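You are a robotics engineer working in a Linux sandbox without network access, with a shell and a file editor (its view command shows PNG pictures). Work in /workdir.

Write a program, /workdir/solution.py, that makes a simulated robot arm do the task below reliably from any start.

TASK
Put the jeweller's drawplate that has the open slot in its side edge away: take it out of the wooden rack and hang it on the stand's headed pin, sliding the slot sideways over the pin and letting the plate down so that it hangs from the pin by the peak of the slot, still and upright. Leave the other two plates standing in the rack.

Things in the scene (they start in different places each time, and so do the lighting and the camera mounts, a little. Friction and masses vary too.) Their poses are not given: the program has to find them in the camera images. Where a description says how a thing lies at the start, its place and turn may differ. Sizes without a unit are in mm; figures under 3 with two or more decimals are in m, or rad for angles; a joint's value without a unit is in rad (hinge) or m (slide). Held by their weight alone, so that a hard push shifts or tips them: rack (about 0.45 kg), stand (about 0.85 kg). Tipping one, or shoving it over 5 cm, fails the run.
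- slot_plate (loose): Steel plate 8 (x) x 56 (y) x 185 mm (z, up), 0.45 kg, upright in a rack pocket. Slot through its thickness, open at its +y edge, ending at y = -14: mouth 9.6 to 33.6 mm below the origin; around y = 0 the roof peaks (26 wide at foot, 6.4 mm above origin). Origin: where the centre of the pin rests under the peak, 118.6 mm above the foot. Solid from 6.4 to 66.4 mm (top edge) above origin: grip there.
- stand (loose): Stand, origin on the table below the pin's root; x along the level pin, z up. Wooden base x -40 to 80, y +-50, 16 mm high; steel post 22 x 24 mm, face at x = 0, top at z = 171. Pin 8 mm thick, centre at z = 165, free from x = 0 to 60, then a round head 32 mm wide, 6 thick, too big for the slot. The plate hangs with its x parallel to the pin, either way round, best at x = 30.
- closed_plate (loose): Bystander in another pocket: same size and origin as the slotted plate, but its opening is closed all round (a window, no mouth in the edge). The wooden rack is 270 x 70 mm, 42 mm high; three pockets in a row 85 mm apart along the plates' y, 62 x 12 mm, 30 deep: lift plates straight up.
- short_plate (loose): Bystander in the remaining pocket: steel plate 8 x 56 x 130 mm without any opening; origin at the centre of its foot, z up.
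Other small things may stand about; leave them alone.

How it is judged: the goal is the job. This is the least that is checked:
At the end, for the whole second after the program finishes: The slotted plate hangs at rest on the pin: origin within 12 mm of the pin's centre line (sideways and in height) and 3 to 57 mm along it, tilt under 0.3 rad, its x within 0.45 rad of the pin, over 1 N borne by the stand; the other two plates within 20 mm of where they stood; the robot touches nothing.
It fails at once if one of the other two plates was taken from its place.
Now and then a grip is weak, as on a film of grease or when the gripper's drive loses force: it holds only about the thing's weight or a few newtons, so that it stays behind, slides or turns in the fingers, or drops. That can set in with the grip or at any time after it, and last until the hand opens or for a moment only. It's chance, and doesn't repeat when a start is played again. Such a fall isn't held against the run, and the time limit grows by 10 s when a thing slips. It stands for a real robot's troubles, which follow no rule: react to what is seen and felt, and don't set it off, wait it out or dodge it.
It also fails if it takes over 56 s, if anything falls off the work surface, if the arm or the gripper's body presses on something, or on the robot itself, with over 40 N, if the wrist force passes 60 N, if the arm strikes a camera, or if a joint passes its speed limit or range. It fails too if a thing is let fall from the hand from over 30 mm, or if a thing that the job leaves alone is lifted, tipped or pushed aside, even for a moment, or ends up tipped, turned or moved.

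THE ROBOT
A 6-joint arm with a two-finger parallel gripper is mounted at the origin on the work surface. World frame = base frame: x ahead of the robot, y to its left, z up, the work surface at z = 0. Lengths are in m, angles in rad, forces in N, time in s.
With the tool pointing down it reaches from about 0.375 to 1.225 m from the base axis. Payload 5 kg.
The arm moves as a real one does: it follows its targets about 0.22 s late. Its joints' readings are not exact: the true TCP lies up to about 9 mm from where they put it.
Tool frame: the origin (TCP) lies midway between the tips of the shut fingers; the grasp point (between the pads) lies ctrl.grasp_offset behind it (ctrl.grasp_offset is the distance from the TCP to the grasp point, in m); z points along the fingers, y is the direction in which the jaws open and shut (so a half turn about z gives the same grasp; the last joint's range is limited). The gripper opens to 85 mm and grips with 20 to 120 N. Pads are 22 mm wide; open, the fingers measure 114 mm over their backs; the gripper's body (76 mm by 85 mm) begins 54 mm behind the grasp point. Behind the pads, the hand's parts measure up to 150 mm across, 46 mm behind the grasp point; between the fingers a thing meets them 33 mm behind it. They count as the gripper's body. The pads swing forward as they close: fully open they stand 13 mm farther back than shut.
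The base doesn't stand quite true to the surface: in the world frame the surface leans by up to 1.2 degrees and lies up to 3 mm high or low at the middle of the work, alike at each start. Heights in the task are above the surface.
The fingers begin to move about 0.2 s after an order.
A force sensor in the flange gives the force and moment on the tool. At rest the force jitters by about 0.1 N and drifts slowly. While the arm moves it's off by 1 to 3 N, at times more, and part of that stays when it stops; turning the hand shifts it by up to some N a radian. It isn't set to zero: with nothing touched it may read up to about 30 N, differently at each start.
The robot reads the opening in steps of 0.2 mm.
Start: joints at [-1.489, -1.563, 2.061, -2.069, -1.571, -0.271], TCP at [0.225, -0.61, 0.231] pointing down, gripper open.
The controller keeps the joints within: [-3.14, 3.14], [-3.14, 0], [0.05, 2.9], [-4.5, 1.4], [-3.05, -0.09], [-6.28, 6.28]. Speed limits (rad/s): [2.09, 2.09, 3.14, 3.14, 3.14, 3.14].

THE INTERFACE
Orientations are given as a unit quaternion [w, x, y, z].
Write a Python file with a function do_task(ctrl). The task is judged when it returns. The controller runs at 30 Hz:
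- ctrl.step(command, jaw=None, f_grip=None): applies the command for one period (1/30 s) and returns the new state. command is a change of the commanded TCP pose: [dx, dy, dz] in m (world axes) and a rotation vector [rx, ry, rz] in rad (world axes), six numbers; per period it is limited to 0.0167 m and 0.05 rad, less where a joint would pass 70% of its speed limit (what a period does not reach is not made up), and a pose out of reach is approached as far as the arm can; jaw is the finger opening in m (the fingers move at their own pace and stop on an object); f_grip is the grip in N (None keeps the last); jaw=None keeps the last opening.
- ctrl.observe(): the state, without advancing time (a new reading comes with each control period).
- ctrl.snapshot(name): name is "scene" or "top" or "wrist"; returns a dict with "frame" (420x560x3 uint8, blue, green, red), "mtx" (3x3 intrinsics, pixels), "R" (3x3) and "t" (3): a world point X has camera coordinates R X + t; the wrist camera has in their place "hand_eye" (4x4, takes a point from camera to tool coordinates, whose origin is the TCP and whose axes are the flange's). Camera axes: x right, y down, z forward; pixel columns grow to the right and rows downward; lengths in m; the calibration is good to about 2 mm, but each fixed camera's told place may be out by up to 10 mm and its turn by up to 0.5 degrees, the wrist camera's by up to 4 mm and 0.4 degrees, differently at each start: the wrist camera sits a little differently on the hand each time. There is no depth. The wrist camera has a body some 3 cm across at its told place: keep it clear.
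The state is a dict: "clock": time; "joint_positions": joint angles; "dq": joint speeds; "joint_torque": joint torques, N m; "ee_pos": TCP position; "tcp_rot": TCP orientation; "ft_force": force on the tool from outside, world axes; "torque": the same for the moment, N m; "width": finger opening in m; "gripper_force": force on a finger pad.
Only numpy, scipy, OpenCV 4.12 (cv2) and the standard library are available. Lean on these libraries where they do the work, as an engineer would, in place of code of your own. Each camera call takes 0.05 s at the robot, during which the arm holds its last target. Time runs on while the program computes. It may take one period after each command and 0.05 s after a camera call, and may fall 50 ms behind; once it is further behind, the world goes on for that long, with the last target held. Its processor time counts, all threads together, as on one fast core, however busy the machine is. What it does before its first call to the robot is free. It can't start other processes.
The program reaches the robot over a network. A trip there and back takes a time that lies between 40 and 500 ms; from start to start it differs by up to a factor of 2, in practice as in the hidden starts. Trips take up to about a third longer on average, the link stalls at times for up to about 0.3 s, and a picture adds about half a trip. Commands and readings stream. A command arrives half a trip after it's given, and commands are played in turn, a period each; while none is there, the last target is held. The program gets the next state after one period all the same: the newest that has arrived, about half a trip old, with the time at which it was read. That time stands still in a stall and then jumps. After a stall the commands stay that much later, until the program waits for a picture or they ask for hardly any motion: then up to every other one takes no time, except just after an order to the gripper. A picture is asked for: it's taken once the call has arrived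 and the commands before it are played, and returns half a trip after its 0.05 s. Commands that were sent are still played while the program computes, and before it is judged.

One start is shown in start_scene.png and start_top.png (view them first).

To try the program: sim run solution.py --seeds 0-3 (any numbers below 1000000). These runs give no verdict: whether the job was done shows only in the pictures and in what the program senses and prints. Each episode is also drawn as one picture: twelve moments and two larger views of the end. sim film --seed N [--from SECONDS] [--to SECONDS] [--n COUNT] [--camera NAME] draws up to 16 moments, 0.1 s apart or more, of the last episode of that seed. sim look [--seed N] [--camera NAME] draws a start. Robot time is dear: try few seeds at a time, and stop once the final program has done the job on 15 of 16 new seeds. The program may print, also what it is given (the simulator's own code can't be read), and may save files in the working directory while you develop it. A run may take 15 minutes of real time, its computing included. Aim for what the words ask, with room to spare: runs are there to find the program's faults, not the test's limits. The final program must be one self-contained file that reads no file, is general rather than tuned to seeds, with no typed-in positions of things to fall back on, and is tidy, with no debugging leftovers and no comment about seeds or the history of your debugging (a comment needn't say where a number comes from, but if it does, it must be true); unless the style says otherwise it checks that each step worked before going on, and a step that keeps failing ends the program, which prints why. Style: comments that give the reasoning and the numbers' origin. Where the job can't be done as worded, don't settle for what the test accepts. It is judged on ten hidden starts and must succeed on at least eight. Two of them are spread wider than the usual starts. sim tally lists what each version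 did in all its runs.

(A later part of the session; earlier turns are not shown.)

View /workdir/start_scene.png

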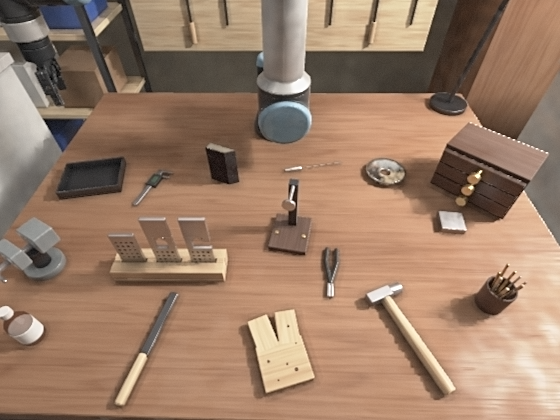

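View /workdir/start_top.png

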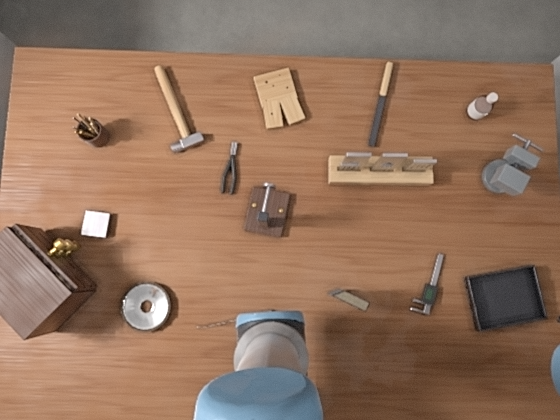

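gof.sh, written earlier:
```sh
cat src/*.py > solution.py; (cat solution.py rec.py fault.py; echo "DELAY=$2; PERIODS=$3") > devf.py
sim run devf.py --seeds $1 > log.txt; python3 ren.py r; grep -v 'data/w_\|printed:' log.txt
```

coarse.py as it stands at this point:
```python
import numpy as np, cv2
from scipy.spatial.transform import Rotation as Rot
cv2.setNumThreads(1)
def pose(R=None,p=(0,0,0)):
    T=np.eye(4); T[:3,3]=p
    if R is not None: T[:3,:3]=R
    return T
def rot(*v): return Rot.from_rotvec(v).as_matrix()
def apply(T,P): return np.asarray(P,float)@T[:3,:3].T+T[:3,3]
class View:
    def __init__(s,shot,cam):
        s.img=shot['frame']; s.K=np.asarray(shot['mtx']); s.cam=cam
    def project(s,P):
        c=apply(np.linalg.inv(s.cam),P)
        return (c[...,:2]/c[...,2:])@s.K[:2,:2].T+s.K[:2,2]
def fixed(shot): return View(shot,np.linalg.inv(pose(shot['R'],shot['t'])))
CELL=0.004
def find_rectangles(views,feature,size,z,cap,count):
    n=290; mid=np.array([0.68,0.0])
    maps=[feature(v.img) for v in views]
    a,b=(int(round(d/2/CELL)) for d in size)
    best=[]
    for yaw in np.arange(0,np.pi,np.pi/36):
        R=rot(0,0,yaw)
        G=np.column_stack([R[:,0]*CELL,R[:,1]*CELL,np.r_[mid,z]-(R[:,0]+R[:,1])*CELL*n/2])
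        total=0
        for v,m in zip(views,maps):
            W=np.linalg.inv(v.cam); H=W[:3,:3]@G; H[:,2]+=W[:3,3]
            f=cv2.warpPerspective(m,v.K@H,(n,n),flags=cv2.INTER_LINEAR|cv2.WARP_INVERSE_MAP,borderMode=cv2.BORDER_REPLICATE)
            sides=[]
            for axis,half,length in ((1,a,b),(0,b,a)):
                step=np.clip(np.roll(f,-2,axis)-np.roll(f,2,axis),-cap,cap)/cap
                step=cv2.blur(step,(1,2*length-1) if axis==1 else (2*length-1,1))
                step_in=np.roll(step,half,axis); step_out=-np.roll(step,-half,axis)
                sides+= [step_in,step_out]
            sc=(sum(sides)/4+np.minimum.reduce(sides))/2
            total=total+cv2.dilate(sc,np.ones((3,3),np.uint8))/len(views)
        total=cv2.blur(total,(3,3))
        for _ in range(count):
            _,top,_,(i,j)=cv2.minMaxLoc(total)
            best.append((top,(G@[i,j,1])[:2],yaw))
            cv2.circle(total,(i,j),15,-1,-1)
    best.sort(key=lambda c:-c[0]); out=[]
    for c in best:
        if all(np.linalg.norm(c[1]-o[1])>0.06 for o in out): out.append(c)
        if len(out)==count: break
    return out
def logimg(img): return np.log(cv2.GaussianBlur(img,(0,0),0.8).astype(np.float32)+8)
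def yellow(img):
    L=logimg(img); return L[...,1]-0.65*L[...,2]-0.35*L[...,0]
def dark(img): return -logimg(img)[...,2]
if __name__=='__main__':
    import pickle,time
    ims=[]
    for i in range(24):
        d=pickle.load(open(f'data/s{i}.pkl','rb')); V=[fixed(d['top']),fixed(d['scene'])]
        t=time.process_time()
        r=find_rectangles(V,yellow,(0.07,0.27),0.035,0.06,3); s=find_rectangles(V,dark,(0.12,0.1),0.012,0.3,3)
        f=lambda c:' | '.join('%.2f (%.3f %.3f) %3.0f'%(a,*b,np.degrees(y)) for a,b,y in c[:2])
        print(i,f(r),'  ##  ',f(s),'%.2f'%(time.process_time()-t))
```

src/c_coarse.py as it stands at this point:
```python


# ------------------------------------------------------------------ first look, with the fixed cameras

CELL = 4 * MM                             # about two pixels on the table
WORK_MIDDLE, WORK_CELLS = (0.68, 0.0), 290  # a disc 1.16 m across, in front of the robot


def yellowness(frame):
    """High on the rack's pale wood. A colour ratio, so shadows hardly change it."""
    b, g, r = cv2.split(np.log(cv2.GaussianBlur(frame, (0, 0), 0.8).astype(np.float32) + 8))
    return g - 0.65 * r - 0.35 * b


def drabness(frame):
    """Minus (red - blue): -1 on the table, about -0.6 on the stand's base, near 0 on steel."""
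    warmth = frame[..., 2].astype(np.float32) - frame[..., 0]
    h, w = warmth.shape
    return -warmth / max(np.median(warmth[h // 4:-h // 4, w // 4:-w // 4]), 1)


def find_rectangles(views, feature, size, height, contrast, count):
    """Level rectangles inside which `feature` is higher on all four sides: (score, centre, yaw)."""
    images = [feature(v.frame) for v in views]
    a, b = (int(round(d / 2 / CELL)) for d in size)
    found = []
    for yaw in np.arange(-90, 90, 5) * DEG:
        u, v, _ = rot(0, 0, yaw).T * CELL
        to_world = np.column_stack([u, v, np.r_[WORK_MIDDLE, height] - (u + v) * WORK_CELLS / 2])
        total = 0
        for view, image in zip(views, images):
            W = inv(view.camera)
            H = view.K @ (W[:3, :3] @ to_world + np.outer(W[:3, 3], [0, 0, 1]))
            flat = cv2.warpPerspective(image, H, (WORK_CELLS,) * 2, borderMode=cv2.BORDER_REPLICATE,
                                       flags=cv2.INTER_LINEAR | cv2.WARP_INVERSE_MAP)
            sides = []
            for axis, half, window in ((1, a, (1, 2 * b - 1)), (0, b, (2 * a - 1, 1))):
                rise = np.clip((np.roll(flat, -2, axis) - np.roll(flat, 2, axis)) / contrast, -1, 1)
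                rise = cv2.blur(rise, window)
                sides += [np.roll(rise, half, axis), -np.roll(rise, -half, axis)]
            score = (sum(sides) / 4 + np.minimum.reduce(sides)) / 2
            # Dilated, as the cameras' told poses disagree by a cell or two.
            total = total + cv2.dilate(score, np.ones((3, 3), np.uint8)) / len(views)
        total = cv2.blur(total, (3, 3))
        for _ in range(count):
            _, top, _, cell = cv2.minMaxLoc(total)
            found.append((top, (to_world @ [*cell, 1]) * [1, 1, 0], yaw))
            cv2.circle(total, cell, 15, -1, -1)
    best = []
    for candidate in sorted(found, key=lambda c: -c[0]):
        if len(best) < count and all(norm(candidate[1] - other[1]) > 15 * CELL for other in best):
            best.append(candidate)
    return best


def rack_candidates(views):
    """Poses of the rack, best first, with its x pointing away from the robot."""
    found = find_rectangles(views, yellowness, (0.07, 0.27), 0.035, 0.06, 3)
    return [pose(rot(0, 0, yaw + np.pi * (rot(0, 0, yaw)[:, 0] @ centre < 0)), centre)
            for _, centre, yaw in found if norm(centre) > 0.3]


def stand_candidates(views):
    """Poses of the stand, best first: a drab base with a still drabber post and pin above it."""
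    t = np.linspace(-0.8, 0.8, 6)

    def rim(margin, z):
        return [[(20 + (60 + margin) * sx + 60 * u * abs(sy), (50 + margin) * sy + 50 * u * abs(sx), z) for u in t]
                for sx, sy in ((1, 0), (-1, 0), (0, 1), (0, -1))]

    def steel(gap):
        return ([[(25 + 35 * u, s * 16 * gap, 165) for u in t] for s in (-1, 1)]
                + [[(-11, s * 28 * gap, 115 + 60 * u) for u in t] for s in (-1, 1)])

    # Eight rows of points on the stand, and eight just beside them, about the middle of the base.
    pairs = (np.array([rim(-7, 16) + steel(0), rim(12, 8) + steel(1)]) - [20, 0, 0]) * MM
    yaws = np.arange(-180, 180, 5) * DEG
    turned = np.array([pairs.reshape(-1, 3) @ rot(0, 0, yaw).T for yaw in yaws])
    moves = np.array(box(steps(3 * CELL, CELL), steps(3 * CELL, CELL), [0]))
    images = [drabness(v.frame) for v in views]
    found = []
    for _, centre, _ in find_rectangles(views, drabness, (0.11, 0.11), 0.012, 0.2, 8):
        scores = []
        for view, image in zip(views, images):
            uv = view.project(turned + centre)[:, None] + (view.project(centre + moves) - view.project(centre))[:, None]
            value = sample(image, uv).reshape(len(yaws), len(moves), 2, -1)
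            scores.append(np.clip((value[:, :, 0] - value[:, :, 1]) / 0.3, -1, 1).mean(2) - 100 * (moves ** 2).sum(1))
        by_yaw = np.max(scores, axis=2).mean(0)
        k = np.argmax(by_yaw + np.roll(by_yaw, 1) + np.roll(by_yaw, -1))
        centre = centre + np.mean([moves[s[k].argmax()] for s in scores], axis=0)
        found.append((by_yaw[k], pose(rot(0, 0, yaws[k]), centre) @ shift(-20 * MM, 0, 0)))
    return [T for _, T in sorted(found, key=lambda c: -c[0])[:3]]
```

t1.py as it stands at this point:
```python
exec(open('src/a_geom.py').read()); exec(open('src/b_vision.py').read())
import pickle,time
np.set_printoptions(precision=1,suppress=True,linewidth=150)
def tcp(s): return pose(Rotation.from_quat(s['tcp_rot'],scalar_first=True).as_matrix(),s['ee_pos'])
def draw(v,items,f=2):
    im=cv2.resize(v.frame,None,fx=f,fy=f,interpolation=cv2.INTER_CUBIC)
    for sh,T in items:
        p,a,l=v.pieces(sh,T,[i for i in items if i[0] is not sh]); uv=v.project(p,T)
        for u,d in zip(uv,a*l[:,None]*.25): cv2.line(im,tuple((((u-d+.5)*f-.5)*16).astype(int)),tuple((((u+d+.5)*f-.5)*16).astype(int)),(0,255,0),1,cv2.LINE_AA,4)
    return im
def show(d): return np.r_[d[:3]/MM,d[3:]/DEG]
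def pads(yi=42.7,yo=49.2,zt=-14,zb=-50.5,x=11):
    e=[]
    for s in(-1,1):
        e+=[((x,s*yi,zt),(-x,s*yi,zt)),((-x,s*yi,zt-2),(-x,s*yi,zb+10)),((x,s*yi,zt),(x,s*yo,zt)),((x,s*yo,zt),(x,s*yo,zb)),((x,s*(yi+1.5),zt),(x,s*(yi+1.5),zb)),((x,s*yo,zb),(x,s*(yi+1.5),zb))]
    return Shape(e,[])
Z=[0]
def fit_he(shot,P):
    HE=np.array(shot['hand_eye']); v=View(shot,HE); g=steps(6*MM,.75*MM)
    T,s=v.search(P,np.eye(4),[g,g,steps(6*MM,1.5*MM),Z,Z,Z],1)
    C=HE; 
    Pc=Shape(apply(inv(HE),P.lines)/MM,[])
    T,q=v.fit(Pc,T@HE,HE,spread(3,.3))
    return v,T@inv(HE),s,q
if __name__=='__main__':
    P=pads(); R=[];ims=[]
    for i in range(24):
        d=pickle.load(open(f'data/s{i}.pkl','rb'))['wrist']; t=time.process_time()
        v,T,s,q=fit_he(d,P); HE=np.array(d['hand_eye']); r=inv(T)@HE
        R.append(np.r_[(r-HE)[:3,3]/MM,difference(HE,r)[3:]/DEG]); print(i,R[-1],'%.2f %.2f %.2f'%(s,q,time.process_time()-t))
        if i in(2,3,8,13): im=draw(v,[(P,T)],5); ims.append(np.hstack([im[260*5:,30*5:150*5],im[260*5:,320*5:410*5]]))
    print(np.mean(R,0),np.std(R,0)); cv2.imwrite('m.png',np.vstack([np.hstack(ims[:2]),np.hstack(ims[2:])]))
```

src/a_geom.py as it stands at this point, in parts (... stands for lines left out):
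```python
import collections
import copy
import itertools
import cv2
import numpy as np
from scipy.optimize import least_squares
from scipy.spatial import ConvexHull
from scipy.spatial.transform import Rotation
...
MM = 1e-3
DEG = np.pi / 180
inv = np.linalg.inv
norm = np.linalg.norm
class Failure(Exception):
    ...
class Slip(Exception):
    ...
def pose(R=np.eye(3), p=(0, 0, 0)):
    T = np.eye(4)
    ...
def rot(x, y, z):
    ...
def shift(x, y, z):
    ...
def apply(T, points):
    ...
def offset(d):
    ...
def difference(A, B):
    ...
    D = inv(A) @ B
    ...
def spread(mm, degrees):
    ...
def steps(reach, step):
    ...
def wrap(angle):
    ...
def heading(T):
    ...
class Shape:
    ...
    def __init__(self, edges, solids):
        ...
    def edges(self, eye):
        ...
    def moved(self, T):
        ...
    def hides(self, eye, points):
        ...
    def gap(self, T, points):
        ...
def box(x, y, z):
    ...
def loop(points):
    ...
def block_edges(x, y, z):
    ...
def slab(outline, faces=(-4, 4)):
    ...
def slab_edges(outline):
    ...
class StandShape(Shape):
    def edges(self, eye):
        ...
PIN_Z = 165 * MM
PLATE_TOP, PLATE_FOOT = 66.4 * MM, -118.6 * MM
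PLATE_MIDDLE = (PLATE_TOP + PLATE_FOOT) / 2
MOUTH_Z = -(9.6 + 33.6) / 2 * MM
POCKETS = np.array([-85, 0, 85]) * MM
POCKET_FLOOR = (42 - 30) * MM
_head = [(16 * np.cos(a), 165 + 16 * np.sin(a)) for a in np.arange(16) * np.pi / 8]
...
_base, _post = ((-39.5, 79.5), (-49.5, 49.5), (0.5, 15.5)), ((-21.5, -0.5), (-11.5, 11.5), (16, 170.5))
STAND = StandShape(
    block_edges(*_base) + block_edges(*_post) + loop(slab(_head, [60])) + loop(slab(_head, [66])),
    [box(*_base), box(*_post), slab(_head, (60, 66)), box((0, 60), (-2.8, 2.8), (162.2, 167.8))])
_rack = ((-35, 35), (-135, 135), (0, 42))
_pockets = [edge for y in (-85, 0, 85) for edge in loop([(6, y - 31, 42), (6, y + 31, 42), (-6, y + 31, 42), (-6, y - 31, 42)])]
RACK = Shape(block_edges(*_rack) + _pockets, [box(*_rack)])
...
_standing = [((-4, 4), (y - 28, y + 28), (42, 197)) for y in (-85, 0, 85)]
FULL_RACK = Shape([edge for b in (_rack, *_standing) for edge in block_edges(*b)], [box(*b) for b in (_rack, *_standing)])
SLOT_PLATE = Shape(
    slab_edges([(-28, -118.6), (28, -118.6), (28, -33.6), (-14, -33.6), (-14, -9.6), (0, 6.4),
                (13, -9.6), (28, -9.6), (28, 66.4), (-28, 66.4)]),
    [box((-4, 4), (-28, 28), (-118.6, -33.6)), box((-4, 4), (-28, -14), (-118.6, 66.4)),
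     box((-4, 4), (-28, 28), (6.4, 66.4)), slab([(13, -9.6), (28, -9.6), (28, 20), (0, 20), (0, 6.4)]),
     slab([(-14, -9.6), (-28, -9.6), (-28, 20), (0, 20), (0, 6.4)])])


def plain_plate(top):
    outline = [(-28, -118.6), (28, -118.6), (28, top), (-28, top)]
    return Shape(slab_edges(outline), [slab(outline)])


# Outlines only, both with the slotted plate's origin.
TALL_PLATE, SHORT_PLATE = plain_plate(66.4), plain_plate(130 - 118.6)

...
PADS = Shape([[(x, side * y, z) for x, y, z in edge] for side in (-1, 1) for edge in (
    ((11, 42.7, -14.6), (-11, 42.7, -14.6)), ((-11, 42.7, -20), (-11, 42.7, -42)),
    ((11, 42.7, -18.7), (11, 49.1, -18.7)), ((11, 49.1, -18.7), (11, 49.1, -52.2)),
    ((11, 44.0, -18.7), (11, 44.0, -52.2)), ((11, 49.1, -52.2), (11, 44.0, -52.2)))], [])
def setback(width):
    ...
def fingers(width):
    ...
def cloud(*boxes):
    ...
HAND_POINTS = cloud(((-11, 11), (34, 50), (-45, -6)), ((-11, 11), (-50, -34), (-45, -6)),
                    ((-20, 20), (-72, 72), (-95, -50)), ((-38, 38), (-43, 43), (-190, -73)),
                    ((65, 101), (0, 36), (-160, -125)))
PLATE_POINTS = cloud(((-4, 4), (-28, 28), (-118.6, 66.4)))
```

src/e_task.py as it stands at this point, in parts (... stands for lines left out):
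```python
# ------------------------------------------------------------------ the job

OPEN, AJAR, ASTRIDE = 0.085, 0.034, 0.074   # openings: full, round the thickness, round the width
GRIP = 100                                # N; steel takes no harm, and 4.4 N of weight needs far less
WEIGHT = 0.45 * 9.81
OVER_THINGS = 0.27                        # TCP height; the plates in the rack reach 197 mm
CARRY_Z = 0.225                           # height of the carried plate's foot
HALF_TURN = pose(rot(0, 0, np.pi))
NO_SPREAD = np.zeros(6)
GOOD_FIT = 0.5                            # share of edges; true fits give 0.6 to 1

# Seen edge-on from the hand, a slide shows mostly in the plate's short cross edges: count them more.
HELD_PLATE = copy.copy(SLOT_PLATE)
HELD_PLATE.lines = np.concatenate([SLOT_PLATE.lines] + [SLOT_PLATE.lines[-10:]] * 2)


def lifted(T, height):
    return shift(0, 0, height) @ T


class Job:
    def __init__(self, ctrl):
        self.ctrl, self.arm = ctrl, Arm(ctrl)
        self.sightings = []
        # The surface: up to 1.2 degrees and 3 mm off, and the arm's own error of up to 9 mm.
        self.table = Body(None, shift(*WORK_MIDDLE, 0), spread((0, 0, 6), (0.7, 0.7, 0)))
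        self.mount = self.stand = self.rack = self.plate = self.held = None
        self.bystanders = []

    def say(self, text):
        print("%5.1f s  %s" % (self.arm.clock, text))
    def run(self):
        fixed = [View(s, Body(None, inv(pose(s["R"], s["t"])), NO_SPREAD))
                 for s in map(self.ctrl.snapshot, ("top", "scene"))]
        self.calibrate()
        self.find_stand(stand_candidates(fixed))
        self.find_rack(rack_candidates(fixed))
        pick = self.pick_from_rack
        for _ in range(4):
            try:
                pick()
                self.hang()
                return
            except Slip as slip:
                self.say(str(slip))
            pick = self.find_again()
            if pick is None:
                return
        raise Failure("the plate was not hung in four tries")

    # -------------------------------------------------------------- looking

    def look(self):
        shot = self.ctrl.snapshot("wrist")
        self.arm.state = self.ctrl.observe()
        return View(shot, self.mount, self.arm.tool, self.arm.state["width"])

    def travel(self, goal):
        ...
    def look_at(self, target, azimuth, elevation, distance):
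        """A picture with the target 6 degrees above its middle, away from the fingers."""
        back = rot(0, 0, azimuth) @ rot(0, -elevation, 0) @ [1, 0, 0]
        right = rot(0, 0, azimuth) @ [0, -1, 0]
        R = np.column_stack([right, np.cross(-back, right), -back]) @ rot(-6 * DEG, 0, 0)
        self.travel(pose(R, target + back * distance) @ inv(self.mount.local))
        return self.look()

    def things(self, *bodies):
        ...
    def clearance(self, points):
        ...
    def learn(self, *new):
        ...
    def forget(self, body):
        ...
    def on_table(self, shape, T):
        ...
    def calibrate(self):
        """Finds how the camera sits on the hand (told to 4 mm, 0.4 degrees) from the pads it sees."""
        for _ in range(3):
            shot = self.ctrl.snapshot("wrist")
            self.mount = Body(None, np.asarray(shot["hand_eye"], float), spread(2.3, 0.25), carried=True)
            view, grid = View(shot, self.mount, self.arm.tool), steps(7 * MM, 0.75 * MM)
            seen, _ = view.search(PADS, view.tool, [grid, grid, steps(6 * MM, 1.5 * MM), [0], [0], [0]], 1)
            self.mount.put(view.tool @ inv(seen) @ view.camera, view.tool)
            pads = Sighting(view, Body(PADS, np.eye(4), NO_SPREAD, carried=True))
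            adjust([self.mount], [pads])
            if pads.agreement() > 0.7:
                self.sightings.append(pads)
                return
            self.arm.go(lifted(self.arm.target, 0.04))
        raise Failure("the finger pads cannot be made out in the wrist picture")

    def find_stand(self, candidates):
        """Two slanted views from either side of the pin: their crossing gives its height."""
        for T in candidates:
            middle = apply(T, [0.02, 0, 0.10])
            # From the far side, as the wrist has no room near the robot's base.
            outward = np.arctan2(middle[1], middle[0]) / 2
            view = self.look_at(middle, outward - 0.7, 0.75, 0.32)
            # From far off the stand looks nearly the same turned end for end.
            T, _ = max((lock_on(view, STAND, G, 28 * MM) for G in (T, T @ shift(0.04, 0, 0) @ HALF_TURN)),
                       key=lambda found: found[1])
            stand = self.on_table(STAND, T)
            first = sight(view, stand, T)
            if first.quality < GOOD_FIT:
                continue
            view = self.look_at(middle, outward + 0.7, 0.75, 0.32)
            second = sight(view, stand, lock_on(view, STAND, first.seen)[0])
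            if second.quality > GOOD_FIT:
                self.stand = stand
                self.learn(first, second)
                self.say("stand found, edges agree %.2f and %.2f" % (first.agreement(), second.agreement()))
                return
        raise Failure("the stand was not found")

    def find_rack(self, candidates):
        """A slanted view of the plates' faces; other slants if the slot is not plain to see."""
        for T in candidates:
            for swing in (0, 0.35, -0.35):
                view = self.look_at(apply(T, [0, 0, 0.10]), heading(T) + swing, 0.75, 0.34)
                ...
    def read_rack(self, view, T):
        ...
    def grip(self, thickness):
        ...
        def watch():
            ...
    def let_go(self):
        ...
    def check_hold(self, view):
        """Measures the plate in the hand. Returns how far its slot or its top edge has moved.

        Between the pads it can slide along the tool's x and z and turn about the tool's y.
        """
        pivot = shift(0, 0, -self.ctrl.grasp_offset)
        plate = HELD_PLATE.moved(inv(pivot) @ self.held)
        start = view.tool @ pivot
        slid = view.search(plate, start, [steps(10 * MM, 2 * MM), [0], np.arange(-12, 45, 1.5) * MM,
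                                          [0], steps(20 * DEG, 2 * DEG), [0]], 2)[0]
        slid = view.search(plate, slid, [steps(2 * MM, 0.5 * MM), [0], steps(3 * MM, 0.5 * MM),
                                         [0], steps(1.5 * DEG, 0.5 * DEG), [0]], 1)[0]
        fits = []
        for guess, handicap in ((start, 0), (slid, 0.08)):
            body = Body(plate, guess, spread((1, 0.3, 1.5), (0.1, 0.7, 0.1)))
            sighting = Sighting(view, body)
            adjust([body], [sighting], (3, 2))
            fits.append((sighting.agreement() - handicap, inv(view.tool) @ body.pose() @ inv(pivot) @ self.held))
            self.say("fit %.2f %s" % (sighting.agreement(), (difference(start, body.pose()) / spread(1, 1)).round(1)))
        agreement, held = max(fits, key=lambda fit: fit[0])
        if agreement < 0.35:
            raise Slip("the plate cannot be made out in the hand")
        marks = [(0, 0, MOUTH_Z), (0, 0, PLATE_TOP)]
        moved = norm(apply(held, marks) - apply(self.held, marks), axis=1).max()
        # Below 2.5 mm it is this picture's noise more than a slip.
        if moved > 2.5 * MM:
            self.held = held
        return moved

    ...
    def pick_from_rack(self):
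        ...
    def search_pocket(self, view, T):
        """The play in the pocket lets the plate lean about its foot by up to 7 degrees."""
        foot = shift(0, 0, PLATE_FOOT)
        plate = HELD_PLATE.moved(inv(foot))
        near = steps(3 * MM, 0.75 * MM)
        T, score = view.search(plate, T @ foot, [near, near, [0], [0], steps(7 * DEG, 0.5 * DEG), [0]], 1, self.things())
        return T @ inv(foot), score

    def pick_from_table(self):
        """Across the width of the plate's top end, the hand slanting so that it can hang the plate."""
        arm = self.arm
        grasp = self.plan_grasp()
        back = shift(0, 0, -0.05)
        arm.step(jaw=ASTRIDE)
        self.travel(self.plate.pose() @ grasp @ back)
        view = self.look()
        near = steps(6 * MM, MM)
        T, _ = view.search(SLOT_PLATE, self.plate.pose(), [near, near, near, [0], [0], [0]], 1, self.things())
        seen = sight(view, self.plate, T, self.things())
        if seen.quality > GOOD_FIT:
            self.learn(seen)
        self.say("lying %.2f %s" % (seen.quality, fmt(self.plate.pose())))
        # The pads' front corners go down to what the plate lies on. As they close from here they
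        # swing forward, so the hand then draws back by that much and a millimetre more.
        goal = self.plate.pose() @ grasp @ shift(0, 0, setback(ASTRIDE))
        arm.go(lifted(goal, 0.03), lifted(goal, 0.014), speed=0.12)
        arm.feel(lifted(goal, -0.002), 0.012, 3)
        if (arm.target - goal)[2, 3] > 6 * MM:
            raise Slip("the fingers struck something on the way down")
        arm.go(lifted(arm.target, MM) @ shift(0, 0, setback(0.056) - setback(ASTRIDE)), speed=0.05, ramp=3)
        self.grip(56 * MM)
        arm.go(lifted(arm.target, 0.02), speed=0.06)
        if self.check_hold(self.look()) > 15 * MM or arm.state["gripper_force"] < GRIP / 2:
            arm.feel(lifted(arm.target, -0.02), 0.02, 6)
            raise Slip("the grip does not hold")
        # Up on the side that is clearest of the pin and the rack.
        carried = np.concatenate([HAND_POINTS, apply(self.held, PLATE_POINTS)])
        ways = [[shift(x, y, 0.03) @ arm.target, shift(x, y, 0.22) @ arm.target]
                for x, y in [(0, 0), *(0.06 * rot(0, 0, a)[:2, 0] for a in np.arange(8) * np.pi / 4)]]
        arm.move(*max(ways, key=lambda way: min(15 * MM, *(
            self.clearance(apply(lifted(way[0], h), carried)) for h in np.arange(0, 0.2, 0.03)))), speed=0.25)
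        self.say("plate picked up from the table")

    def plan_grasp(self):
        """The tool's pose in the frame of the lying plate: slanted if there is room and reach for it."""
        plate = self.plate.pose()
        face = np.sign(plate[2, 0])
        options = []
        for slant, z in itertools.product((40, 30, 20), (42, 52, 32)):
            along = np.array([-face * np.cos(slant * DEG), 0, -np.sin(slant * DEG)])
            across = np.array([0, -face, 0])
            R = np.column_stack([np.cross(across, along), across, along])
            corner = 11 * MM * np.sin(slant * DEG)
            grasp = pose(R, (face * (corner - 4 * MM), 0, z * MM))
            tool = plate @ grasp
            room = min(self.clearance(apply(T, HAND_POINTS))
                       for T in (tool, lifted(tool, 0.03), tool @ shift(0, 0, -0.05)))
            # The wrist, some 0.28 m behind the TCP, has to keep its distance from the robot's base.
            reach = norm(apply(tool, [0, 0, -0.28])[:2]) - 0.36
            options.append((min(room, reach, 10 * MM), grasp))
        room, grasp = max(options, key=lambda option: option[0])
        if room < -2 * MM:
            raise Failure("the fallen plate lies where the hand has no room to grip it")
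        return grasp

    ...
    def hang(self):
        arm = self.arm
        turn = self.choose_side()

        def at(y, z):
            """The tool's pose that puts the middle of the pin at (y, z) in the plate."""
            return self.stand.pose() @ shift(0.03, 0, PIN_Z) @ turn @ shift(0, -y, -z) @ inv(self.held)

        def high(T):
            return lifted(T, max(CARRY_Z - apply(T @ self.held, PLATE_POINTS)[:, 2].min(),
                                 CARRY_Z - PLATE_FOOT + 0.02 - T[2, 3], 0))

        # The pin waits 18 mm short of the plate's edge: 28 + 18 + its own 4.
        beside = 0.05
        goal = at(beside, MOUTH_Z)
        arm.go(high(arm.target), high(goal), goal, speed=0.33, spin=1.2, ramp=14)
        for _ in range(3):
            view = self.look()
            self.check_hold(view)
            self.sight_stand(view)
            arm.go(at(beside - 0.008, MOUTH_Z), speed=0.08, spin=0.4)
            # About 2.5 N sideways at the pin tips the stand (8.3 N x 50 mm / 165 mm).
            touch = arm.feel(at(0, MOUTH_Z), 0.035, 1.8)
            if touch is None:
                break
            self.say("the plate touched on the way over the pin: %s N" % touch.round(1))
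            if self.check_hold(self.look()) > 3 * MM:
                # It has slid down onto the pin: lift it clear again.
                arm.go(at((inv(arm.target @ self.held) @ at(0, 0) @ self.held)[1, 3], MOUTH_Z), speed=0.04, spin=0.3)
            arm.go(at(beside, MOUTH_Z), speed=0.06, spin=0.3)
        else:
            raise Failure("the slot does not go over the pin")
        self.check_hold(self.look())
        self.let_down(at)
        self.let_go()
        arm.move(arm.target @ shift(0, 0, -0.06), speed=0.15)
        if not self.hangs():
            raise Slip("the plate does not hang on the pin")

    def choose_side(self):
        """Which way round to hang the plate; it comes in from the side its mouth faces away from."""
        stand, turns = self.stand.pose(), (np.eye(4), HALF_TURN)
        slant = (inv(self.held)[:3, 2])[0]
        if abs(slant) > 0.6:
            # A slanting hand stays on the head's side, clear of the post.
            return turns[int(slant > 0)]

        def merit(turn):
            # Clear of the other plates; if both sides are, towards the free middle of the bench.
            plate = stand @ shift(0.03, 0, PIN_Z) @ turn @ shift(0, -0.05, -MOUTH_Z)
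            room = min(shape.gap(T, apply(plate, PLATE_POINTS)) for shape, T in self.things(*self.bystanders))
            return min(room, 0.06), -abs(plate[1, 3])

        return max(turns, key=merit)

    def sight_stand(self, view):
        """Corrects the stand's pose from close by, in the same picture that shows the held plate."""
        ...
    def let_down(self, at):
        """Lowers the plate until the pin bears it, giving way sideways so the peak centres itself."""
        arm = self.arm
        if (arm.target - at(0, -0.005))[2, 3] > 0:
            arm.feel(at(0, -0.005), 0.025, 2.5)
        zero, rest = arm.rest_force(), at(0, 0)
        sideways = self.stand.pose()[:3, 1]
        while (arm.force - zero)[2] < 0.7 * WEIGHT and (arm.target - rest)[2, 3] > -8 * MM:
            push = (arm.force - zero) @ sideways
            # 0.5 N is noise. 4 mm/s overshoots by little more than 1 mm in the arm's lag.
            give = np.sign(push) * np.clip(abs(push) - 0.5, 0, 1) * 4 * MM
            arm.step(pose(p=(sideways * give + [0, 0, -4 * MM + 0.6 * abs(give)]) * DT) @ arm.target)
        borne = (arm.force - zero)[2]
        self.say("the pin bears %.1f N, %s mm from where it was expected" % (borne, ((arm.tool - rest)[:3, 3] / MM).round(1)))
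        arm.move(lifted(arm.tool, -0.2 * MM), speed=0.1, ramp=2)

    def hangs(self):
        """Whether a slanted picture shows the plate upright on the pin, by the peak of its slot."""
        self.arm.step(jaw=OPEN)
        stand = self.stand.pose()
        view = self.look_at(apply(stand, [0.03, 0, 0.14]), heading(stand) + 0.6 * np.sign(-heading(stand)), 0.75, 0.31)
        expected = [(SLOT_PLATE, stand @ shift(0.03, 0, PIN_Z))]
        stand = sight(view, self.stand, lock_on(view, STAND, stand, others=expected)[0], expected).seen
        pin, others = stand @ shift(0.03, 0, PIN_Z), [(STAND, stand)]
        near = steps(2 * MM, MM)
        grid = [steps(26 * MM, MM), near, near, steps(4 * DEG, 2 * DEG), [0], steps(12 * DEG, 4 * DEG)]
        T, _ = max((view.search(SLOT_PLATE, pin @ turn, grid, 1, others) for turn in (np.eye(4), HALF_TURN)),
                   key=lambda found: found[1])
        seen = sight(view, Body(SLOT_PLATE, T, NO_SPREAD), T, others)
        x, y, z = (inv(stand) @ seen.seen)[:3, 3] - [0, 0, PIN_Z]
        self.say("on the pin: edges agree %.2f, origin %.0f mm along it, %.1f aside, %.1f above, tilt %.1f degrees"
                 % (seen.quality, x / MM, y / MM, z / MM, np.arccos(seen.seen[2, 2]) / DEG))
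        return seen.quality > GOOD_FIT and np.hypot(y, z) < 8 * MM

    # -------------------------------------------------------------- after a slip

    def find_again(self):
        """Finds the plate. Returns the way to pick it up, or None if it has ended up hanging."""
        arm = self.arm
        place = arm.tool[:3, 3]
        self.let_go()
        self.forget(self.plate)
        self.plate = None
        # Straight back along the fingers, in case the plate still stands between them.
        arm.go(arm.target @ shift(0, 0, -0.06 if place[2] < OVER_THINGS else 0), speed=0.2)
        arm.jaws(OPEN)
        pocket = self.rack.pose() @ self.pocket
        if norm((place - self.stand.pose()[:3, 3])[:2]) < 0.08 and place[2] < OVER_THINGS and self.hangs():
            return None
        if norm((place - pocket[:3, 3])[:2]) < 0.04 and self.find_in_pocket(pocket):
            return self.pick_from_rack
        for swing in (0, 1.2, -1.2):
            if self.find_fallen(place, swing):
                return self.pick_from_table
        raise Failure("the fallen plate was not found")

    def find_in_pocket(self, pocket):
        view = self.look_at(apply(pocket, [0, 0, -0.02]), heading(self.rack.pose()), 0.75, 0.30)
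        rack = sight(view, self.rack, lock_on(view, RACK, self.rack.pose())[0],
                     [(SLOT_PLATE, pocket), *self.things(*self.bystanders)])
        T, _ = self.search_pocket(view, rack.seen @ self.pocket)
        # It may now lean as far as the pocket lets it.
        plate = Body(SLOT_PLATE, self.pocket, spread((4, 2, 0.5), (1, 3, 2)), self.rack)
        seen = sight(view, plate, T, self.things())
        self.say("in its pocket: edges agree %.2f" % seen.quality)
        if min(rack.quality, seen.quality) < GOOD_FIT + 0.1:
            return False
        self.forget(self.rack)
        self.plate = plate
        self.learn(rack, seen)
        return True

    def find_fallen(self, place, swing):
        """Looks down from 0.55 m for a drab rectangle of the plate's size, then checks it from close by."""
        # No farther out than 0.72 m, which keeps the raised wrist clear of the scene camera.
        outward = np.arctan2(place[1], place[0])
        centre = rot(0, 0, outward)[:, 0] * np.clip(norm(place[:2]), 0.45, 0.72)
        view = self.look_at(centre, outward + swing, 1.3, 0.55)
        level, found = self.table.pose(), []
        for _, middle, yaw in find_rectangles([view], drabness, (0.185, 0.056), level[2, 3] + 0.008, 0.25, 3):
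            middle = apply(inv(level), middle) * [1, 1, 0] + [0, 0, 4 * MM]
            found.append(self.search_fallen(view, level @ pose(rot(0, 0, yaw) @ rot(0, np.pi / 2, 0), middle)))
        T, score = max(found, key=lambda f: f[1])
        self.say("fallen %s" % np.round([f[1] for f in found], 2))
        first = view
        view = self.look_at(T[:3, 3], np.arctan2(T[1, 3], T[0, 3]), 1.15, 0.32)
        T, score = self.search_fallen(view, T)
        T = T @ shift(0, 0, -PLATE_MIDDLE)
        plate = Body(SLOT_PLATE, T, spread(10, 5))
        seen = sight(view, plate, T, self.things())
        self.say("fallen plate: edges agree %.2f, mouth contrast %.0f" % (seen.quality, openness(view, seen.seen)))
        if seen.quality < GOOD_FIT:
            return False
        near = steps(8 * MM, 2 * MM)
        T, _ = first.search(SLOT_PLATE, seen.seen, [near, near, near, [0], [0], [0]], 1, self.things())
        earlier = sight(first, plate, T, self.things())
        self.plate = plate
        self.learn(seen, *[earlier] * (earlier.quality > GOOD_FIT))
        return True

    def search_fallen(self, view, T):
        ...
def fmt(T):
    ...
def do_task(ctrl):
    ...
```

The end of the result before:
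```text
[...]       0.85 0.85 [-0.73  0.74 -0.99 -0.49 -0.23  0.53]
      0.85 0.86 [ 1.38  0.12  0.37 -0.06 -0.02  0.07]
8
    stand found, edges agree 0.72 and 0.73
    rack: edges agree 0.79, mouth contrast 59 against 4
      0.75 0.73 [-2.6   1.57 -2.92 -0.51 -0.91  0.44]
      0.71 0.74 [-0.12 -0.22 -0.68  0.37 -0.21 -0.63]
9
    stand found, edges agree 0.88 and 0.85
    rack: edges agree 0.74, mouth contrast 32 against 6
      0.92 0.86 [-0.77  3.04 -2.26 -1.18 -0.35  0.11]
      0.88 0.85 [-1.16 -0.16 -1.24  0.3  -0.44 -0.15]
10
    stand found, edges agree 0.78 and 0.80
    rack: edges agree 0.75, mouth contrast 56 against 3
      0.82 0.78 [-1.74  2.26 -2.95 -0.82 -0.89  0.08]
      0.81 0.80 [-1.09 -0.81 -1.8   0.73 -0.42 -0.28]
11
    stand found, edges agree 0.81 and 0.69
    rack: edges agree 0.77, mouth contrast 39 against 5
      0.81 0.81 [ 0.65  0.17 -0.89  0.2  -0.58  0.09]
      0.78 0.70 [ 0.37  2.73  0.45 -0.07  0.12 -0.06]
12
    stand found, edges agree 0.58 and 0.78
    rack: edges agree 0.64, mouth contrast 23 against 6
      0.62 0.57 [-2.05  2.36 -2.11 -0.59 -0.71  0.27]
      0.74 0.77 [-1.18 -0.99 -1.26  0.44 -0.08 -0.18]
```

```bash
cd /workdir; python3 - <<'E'
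s=open('src/c_coarse.py').read()
s=s.replace('''def find_rectangles(''','''def table_grid(yaw, height):
    """Takes (column, row, 1) of a level grid over the work area to the world."""
    u, v, _ = rot(0, 0, yaw).T * CELL
    return np.column_stack([u, v, np.r_[WORK_MIDDLE, height] - (u + v) * WORK_CELLS / 2])


def rectify(view, image, grid):
    W = inv(view.camera)
    H = view.K @ (W[:3, :3] @ grid + np.outer(W[:3, 3], [0, 0, 1]))
    return cv2.warpPerspective(image, H, (WORK_CELLS,) * 2, borderMode=cv2.BORDER_REPLICATE,
                               flags=cv2.INTER_LINEAR | cv2.WARP_INVERSE_MAP)


def find_rectangles(''',1)
a=s.index('        u, v, _ = rot(0, 0, yaw).T * CELL\n        to_world'); b=s.index('            sides = []')
s=s[:a]+'''        grid, total = table_grid(yaw, height), 0
        for view, image in zip(views, images):
            flat = rectify(view, image, grid)
'''+s[b:]
s=s.replace('(to_world @ [*cell, 1])','(grid @ [*cell, 1])')
s+='''

def fallen_candidates(before, after, place):
    """Plate-long patches near `place` that have turned greyer: (middle, yaw of the length), best first."""
    def saturation(frame):
        b, _, r = cv2.split(cv2.GaussianBlur(frame, (0, 0), 1).astype(np.float32))
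        return (r - b) / (r + b + 20)

    # The table's saturation is about 0.25; a plate's is near 0 lying flat, about half on its edge.
    grid = table_grid(0, 0.02)
    change = rectify(after, saturation(before.frame) - saturation(after.frame), grid)
    mask = cv2.morphologyEx((change > 0.05).astype(np.uint8), cv2.MORPH_OPEN, np.ones((2, 2), np.uint8))
    mask = cv2.morphologyEx(mask, cv2.MORPH_CLOSE, np.ones((8, 8), np.uint8))
    found = []
    for contour in cv2.findContours(mask, cv2.RETR_EXTERNAL, cv2.CHAIN_APPROX_NONE)[0]:
        cell, (a, b), angle = cv2.minAreaRect(contour)
        middle, length, width = grid @ [*cell, 1], max(a, b) * CELL, min(a, b) * CELL
        away = norm((middle - place)[:2])
        if 0.09 < length < 0.3 and width < 0.13 and away < 0.4 and norm(middle) > 0.27:
            found.append((abs(length - 0.19) + 0.2 * away, middle, (angle + 90 * (b > a)) * DEG))
    return [c[1:] for c in sorted(found, key=lambda c: c[0])[:2]]
'''
open('src/c_coarse.py','w').write(s)

s=open('src/a_geom.py').read()
s=s.replace('''

def plain_plate(top):''','''

def with_lines(shape, lines):
    other = copy.copy(shape)
    other.lines = lines
    return other


# Seen edge-on, a slide shows mostly in the ten short edges across the thickness: count them thrice.
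EDGE_ON_PLATE = with_lines(SLOT_PLATE, np.concatenate([SLOT_PLATE.lines] + [SLOT_PLATE.lines[-10:]] * 2))
SLOT_ONLY = with_lines(SLOT_PLATE, SLOT_PLATE.lines[np.all(np.abs(SLOT_PLATE.lines[:, :, 2]) < 35 * MM, axis=1)])


def plain_plate(top):''')
open('src/a_geom.py','w').write(s)

s=open('src/e_task.py').read()
a=s.index('# Seen edge-on from the hand'); b=s.index('def lifted(')
s=s[:a].rstrip()+'\n\n\n'+s[b:]
s=s.replace('HELD_PLATE','EDGE_ON_PLATE')
s=s.replace('''        fixed = [View(s, Body(None, inv(pose(s["R"], s["t"])), NO_SPREAD))
                 for s in map(self.ctrl.snapshot, ("top", "scene"))]
        self.calibrate()
        self.find_stand(stand_candidates(fixed))
        self.find_rack(rack_candidates(fixed))
''','''        self.at_start = {name: self.fixed_view(name) for name in ("top", "scene")}
        self.calibrate()
        self.find_stand(stand_candidates(self.at_start.values()))
        self.find_rack(rack_candidates(self.at_start.values()))
''').replace('''        self.bystanders = []

''','''        self.bystanders = []
        self.home, self.at_start, self.pocket = self.arm.tool, None, None

''',1).replace('''    def look(self):''','''    def fixed_view(self, name):
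        shot = self.ctrl.snapshot(name)
        return View(shot, Body(None, inv(pose(shot["R"], shot["t"])), NO_SPREAD))

    def look(self):''')
s=s.replace('''        self.travel(pose(R, target + back * distance) @ inv(self.mount.local))
''','''        tool = pose(R, target + back * distance) @ inv(self.mount.local)
        # Farther back, if need be, to keep the fingers above everything on the table.
        self.travel(pose(p=back / back[2] * max(0.23 - tool[2, 3], 0)) @ tool)
''')
s=s.replace('''        """Measures the plate in the hand. Returns how far its slot or its top edge has moved.

        Between the pads it can slide along the tool's x and z and turn about the tool's y.
        """
        pivot = shift(0, 0, -self.ctrl.grasp_offset)
''','''        """Measures the plate in the hand. Returns how far it has moved (infinite if not made out).

        Between the pads it can slide, mostly towards its foot, and turn about the tool's y.
        """
        footward = np.arctan2(-self.held[0, 2], -self.held[2, 2])
        pivot = pose(rot(0, footward, 0), (0, 0, -self.ctrl.grasp_offset))
''').replace('''            raise Slip("the plate cannot be made out in the hand")''','''            return np.inf''')
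a=s.index('    def pick_from_table('); b=s.index('        # Up on the side that is clearest')
s=s[:a]+'''    def pick_from_table(self):
        """By the top end, the hand slanting so that it has room both here and at the stand."""
        arm = self.arm
        flat = abs(self.plate.pose()[2, 0]) > abs(self.plate.pose()[2, 1])
        grasp = self.plan_grasp(flat)
        arm.step(jaw=ASTRIDE if flat else AJAR)
        self.travel(self.plate.pose() @ grasp @ shift(0, 0, -0.06))
        view, others = self.look(), self.things()
        seen = sight(view, self.plate, lock_on(view, SLOT_PLATE, self.plate.pose(), others=others)[0], others)
        self.say("lying %.2f %s" % (seen.quality, fmt(self.plate.pose())))
        if seen.quality < GOOD_FIT:
            raise Slip("the fallen plate is not where it seemed to be")
        self.learn(seen)
        self.say("lying %.2f %s" % (seen.agreement(), fmt(self.plate.pose())))
        goal = self.plate.pose() @ grasp
        near = lifted(goal, 0.008) @ shift(0, 0, setback(ASTRIDE)) if flat else goal
        arm.move(near @ shift(0, 0, -0.03), speed=0.12, ramp=5)
        if arm.feel(near, 0.045, 5) is not None:
            raise Slip("the fingers struck something on the way down")
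        if flat:
            # The pads' front corners go down to what the plate lies on. They swing forward as they
            # close, so the hand then draws back by that much, and rises a millimetre.
            arm.feel(lifted(near, -0.01), 0.012, 3)
            arm.go(lifted(arm.target, MM) @ shift(0, 0, setback(0.056) - setback(ASTRIDE)), speed=0.05, ramp=3)
        self.grip(56 * MM if flat else 8 * MM)
        arm.go(lifted(arm.target, 0.02), speed=0.08)
        if self.check_hold(self.look()) > 15 * MM or arm.state["gripper_force"] < GRIP / 2:
            arm.feel(lifted(arm.target, -0.02), 0.02, 6)
            raise Slip("the grip does not hold")
'''+s[b:]
a=s.index('    def plan_grasp('); b=s.index('            tool = plate @ grasp')
s=s[:a]+'''    def plan_grasp(self, flat):
        """The tool's pose in the fallen plate: across its width if it lies flat, else on its faces."""
        plate = self.plate.pose()
        up, top = np.eye(3)[0 if flat else 1], np.array([0, 0, 1])
        up = up * np.sign(plate[2, :3] @ up)
        options = []
        for slant, z in itertools.product(np.array([42, 32, 22]) * DEG, np.array([44, 50, 34]) * MM):
            along, camera_side = -up * np.cos(slant) - top * np.sin(slant), up * np.sin(slant) - top * np.cos(slant)
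            if flat:
                # The lower front corner of the pads, 11 mm off their middle, level with the underside.
                point = top * z + up * (11 * np.sin(slant) - 4) * MM
            else:
                point = top * (z + 3 * MM) + up * 12 * MM + along * self.ctrl.grasp_offset
            grasp = pose(np.column_stack([camera_side, np.cross(along, camera_side), along]), point)
'''+s[b:]
s=s.replace('''                       for T in (tool, lifted(tool, 0.03), tool @ shift(0, 0, -0.05)))''','''                       for T in (tool, *(lifted(tool @ shift(0, 0, -0.06), h) for h in (0, 0.05, 0.1))))''')
a=s.index('        for _ in range(3):\n            view = self.look()\n            self.check_hold'); b=s.index('    def choose_side')
s=s[:a]+'''        for _ in range(3):
            view = self.look()
            self.check_hold(view)
            self.sight_stand(view)
            arm.go(at(beside - 0.008, MOUTH_Z), speed=0.08, spin=0.4, ramp=6)
            if self.slide_in(at) and self.let_down(at):
                break
            arm.go(at(self.pin_in_plate(at)[0], MOUTH_Z), at(beside, MOUTH_Z), speed=0.05, spin=0.3, ramp=3)
        else:
            raise Failure("the slot does not go over the pin")
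        self.let_go()
        arm.move(arm.target @ shift(0, 0, -0.06), speed=0.15)
        if arm.clock > LAST_LOOK:
            self.say("the pin was felt to bear the plate; there is no time left to look at it")
        elif not self.hangs():
            raise Slip("the plate does not hang on the pin")

    def pin_in_plate(self, at):
        return (inv(self.arm.tool @ self.held) @ at(0, 0) @ self.held)[1:3, 3]

    def slide_in(self, at):
        """Slides the mouth over the pin until the peak is above it. Returns whether it got there."""
        for _ in range(3):
            # About 2.5 N sideways at the pin tips the stand (8.3 N x 50 mm / 165 mm).
            touch = self.arm.feel(at(0, MOUTH_Z), 0.04, 1.8)
            slid = 2.5 * MM < self.check_hold(self.look()) < np.inf
            y, z = self.pin_in_plate(at)
            if touch is not None or slid:
                self.say("with the pin at y = %.0f, z = %.0f mm the plate %s"
                         % (y / MM, z / MM, "slid in the hand" if slid else "touched"))
            if abs(y) < 7 * MM:
                return True
            if y > 27 * MM:
                return False
            # Caught inside the mouth: move off whichever of roof and floor it met, and go on.
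            self.arm.go(at(y, MOUTH_Z), speed=0.04, spin=0.3, ramp=3)
            if not slid and touch is not None and abs(touch[2]) > 1:
                self.held = self.held @ shift(0, 0, -4 * MM * np.sign(touch[2]))
                self.arm.go(at(y, MOUTH_Z), speed=0.04, ramp=3)
        return False

'''+s[b:]
s=s.replace('''            plate = stand @ shift(0.03, 0, PIN_Z) @ turn @ shift(0, -0.05, -MOUTH_Z)
            room = min(shape.gap(T, apply(plate, PLATE_POINTS)) for shape, T in self.things(*self.bystanders))
            return min(room, 0.06), -abs(plate[1, 3])
''','''            plate = stand @ shift(0.03, 0, PIN_Z) @ turn @ shift(0, -0.05, -MOUTH_Z)
            points = apply(plate, np.concatenate([PLATE_POINTS, apply(inv(self.held), HAND_POINTS)]))
            room = min(shape.gap(T, points) for shape, T in self.things(*self.bystanders))
            return min(room, 0.04), -abs(plate[1, 3])
''').replace("# A slanting hand stays on the head's side","# A hand that slants along the pin stays on the head's side").replace("abs(slant) > 0.6","abs(slant) > 0.5")
a=s.index('        borne = (arm.force - zero)[2]'); b=s.index('    def hangs(')
s=s[:a]+'''        borne = (arm.force - zero)[2]
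        self.say("the pin bears %.1f N, %s mm from where it was expected" % (borne, ((arm.tool - rest)[:3, 3] / MM).round(1)))
        arm.move(lifted(arm.tool, -0.2 * MM), speed=0.1, ramp=2)
        if borne < 0.7 * WEIGHT or norm(self.pin_in_plate(at)) > 6 * MM:
            # Not felt, or felt too soon: perhaps the plate has slid down onto the pin by itself.
            arm.settle()
            self.check_hold(self.look())
        return norm(self.pin_in_plate(at)) < 7 * MM

'''+s[b:]
s=s.replace("HALF_TURN = pose","LAST_LOOK = 50                            # s; the final look takes up to 5 of the 56 allowed\nHALF_TURN = pose")
a=s.index('    def find_again('); b=s.index('    def find_in_pocket')
s=s[:a]+'''    def find_again(self):
        """Finds the plate. Returns the way to pick it up, or None if it has ended up hanging."""
        arm = self.arm
        place = arm.tool[:3, 3]
        self.forget(self.plate)
        self.plate = None
        if place[2] < OVER_THINGS:
            # Straight back along the fingers, as the plate may still stand between them.
            self.let_go()
            arm.move(arm.target @ shift(0, 0, -0.06), speed=0.2)
        arm.step(jaw=OPEN)
        pocket, pin = self.rack.pose() @ self.pocket, apply(self.stand.pose(), [0.03, 0, PIN_Z])
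        if norm((place - pocket[:3, 3])[:2]) < 0.04 and self.find_in_pocket(pocket):
            return self.pick_from_rack
        if norm((place - pin)[:2]) < 0.03 and place[2] < OVER_THINGS and self.hangs():
            return None
        # High and drawn in, the hand hides none of the table from the scene camera; at its starting
        # place it hides none from the top camera.
        outward = rot(0, 0, np.arctan2(place[1], place[0]))
        drawn_in = pose(outward @ np.diag([1, -1, -1]), outward @ [0.48, 0, 0.40])
        for camera, aside in (("scene", drawn_in), ("top", lifted(self.home, 0.08))):
            self.travel(aside)
            for middle, yaw in fallen_candidates(self.at_start[camera], self.fixed_view(camera), place):
                if self.find_fallen(middle, yaw):
                    return self.pick_from_table
        if self.hangs():
            return None
        raise Failure("the fallen plate was not found")

'''+s[b:]
a=s.index('    def find_fallen('); b=s.index('def fmt(')
s=s[:a]+'''    def find_fallen(self, middle, yaw):
        """A slanted picture across the plate's length shows it well whether flat or on its edge."""
        others, centred = self.things(), shift(0, 0, -PLATE_MIDDLE)
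        outline, level = TALL_PLATE.moved(centred), self.table.pose()
        lying = pose(level[:3, :3] @ rot(0, 0, yaw), apply(level, apply(inv(level), middle) * [1, 1, 0]))

        def merit(azimuth):
            # From the side on which less is in the way, and preferably from the far side.
            eye = middle + 0.4 * rot(0, 0, azimuth) @ rot(0, -0.95, 0)[:, 0]
            points = apply(lying, [(x, 0, 0.02) for x in steps(0.09, 0.02)])
            hidden = np.any([s.hides(apply(inv(T), eye), apply(inv(T), points)) for s, T in others], axis=0)
            return min(norm(eye[:2]), 0.6) - 0.3 * hidden.mean() + 0.1 * norm(eye[:2])

        view = self.look_at(middle, max((yaw + np.pi / 2, yaw - np.pi / 2), key=merit), 0.95, 0.34)
        wide, found = steps(40 * MM, 4 * MM), []
        for roll, pitch in [*itertools.product((0, 90), (0, -6, 6, -14, 14)), *((r, 0) for r in (-60, -30, -15, 15, 30, 60))]:
            # Flat or on edge, level or propped up on something, its lowest corner on the table.
            R = rot(0, pitch * DEG, 0) @ rot(roll * DEG, 0, 0) @ rot(0, np.pi / 2, 0)
            T = lying @ pose(R, (0, 0, -(outline.lines @ R[2]).min()))
            found.append(view.search(outline, T, [wide, wide, [0], [0], [0], steps(15 * DEG, 3 * DEG)], 2, others, lying))
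        fits = []
        for T, _ in sorted(found, key=lambda f: -f[1])[:3]:
            T, _ = lock_on(view, outline, T, others=others)
            T = sight(view, Body(outline, T, NO_SPREAD), T, others).seen
            # The outline fits four ways round; the slot tells them apart.
            near = [steps(2 * MM, MM)] * 3 + [[0]] * 3
            T, _ = max((view.search(SLOT_ONLY, T @ pose(rot(*half)) @ centred, near, 1, others)
                        for half in np.vstack([np.zeros(3), np.pi * np.eye(3)])), key=lambda f: f[1])
            fits.append(sight(view, Body(SLOT_PLATE, T, spread(10, 5)), T, others))
        seen = max(fits, key=lambda s: s.quality)
        self.say("fallen plate: edges agree %s %s" % (np.round([f.quality for f in fits], 2), fmt(seen.seen)))
        if seen.quality < GOOD_FIT:
            return False
        self.plate = seen.body
        self.plate.put(seen.seen)
        self.sightings.append(seen)
        return True


'''+s[b:]
open('src/e_task.py','w').write(s)
E
bash gof.sh 10-12 4.0 12
```

```text
seed 10: stopped at 56.00 s: out of time (56.0 s, 5.13 s of it while the program computed)
  peaks (forces smoothed over 0.04 s; joint_speed as a share of its limit): {'wrist_N': 27.81, 'joint_speed': 0.5}
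      7.2 s  stand found, edges agree 0.78 and 0.79
     10.3 s  rack: edges agree 0.77, mouth contrast 59 against 4
     13.8 s  above 0.99 0.89
     18.2 s  fit 0.85 [-0.2 -0.2 -0.9 -0.  -0.8  0. ]
     18.2 s  fit 0.85 [ 0.5 -0.1 -2.4  0.  -1.1  0. ]
     18.9 s  plate lifted, 4.8 N
    FAULT 20.625 [ 0.51551424 -0.02141031  0.36733781]
     21.4 s  the plate has dropped out of the hand
     25.8 s  fallen plate: edges agree [0.96 0.96 0.92] [628.3, 216.2, 9.2, -57.3, -0.7, 1.1]
     29.9 s  lying 0.96 [628.3, 216.2, 9.2, -57.3, -0.7, 1.1]
     29.9 s  lying 0.98 [628.0, 218.4, 5.9, -57.3, -0.0, 0.7]
     34.8 s  the fingers closed to 51.8 mm, not on the plate
     42.0 s  fallen plate: edges agree [0.98 0.96 0.7 ] [629.2, 216.7, 9.0, -57.3, -0.8, 1.5]
     45.6 s  lying 0.93 [629.2, 216.7, 9.0, -57.3, -0.8, 1.5]
     45.6 s  lying 0.96 [628.3, 218.6, 5.8, -57.3, -0.2, 0.6]
     50.5 s  the fingers closed to 52.1 mm, not on the plate
seed 11: ran (27.4 s, 3.76 s of it while the program computed)
  peaks (forces smoothed over 0.04 s; joint_speed as a share of its limit): {'wrist_N': 5.54, 'joint_speed': 0.47}
      7.3 s  stand found, edges agree 0.81 and 0.71
     10.4 s  rack: edges agree 0.75, mouth contrast 37 against 6
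     13.7 s  above 0.97 0.71
     18.3 s  fit 0.76 [-0.5  0.2  0.1 -0.1 -0.2  0. ]
     18.3 s  fit 0.74 [-1.5 -0.1  2.1 -0.1  0.   0. ]
     18.9 s  plate lifted, 4.8 N
    FAULT 20.6167 [ 0.45427334 -0.02552128  0.36719926]
     21.5 s  the plate has dropped out of the hand
     25.1 s  fallen plate: edges agree [0.99 0.91 0.91] [467.8, 197.2, 18.1, 57.0, 1.0, 6.1]
     25.1 s  stopped: the fallen plate lies where the hand has no room to grip it
seed 12: stopped at 43.29 s: the force at the wrist passed 60 N (43.29 s, 4.72 s of it while the program computed)
  peaks (forces smoothed over 0.04 s; joint_speed as a share of its limit): {'wrist_N': 106.98, 'joint_speed': 0.69}
      5.9 s  stand found, edges agree 0.56 and 0.79
      8.5 s  rack: edges agree 0.63, mouth contrast 23 against 6
     11.9 s  above 1.00 0.76
     16.3 s  fit 0.65 [-0.9 -0.1 -1.5  0.1 -0.5  0.1]
     16.3 s  fit 0.88 [-0.8 -0.1 -1.8  0.  -0.5  0.1]
     16.9 s  plate lifted, 4.7 N
    FAULT 18.6833 [0.52565079 0.02534496 0.36717273]
     19.4 s  the plate has dropped out of the hand
     22.8 s  fallen plate: edges agree [0.7  0.8  0.78] [428.6, -140.3, 12.8, 57.2, 1.9, 3.5]
     26.7 s  lying 0.81 [428.6, -140.3, 12.8, 57.2, 1.9, 3.5]
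     26.7 s  lying 0.81 [427.6, -133.6, 4.0, 57.3, 0.3, 0.6]
     33.3 s  fit 0.43 [-0.6 -0.2 -0.7 -0.   0.6  0. ]
     33.3 s  fit 0.70 [-0.9 -0.2 -0.6 -0.1 -5.8  0. ]
     33.9 s  the plate has dropped out of the hand
     40.3 s  fallen plate: edges agree [0.98 0.96 0.93] [386.1, -137.7, 6.7, -57.3, 1.7, -1.2]
seed 10 drawn, picture: /workdir/pics/film_40_10.png
seed 11 drawn, picture: /workdir/pics/film_40_11.png
seed 12 drawn, picture: /workdir/pics/film_40_12.png
3 run
```

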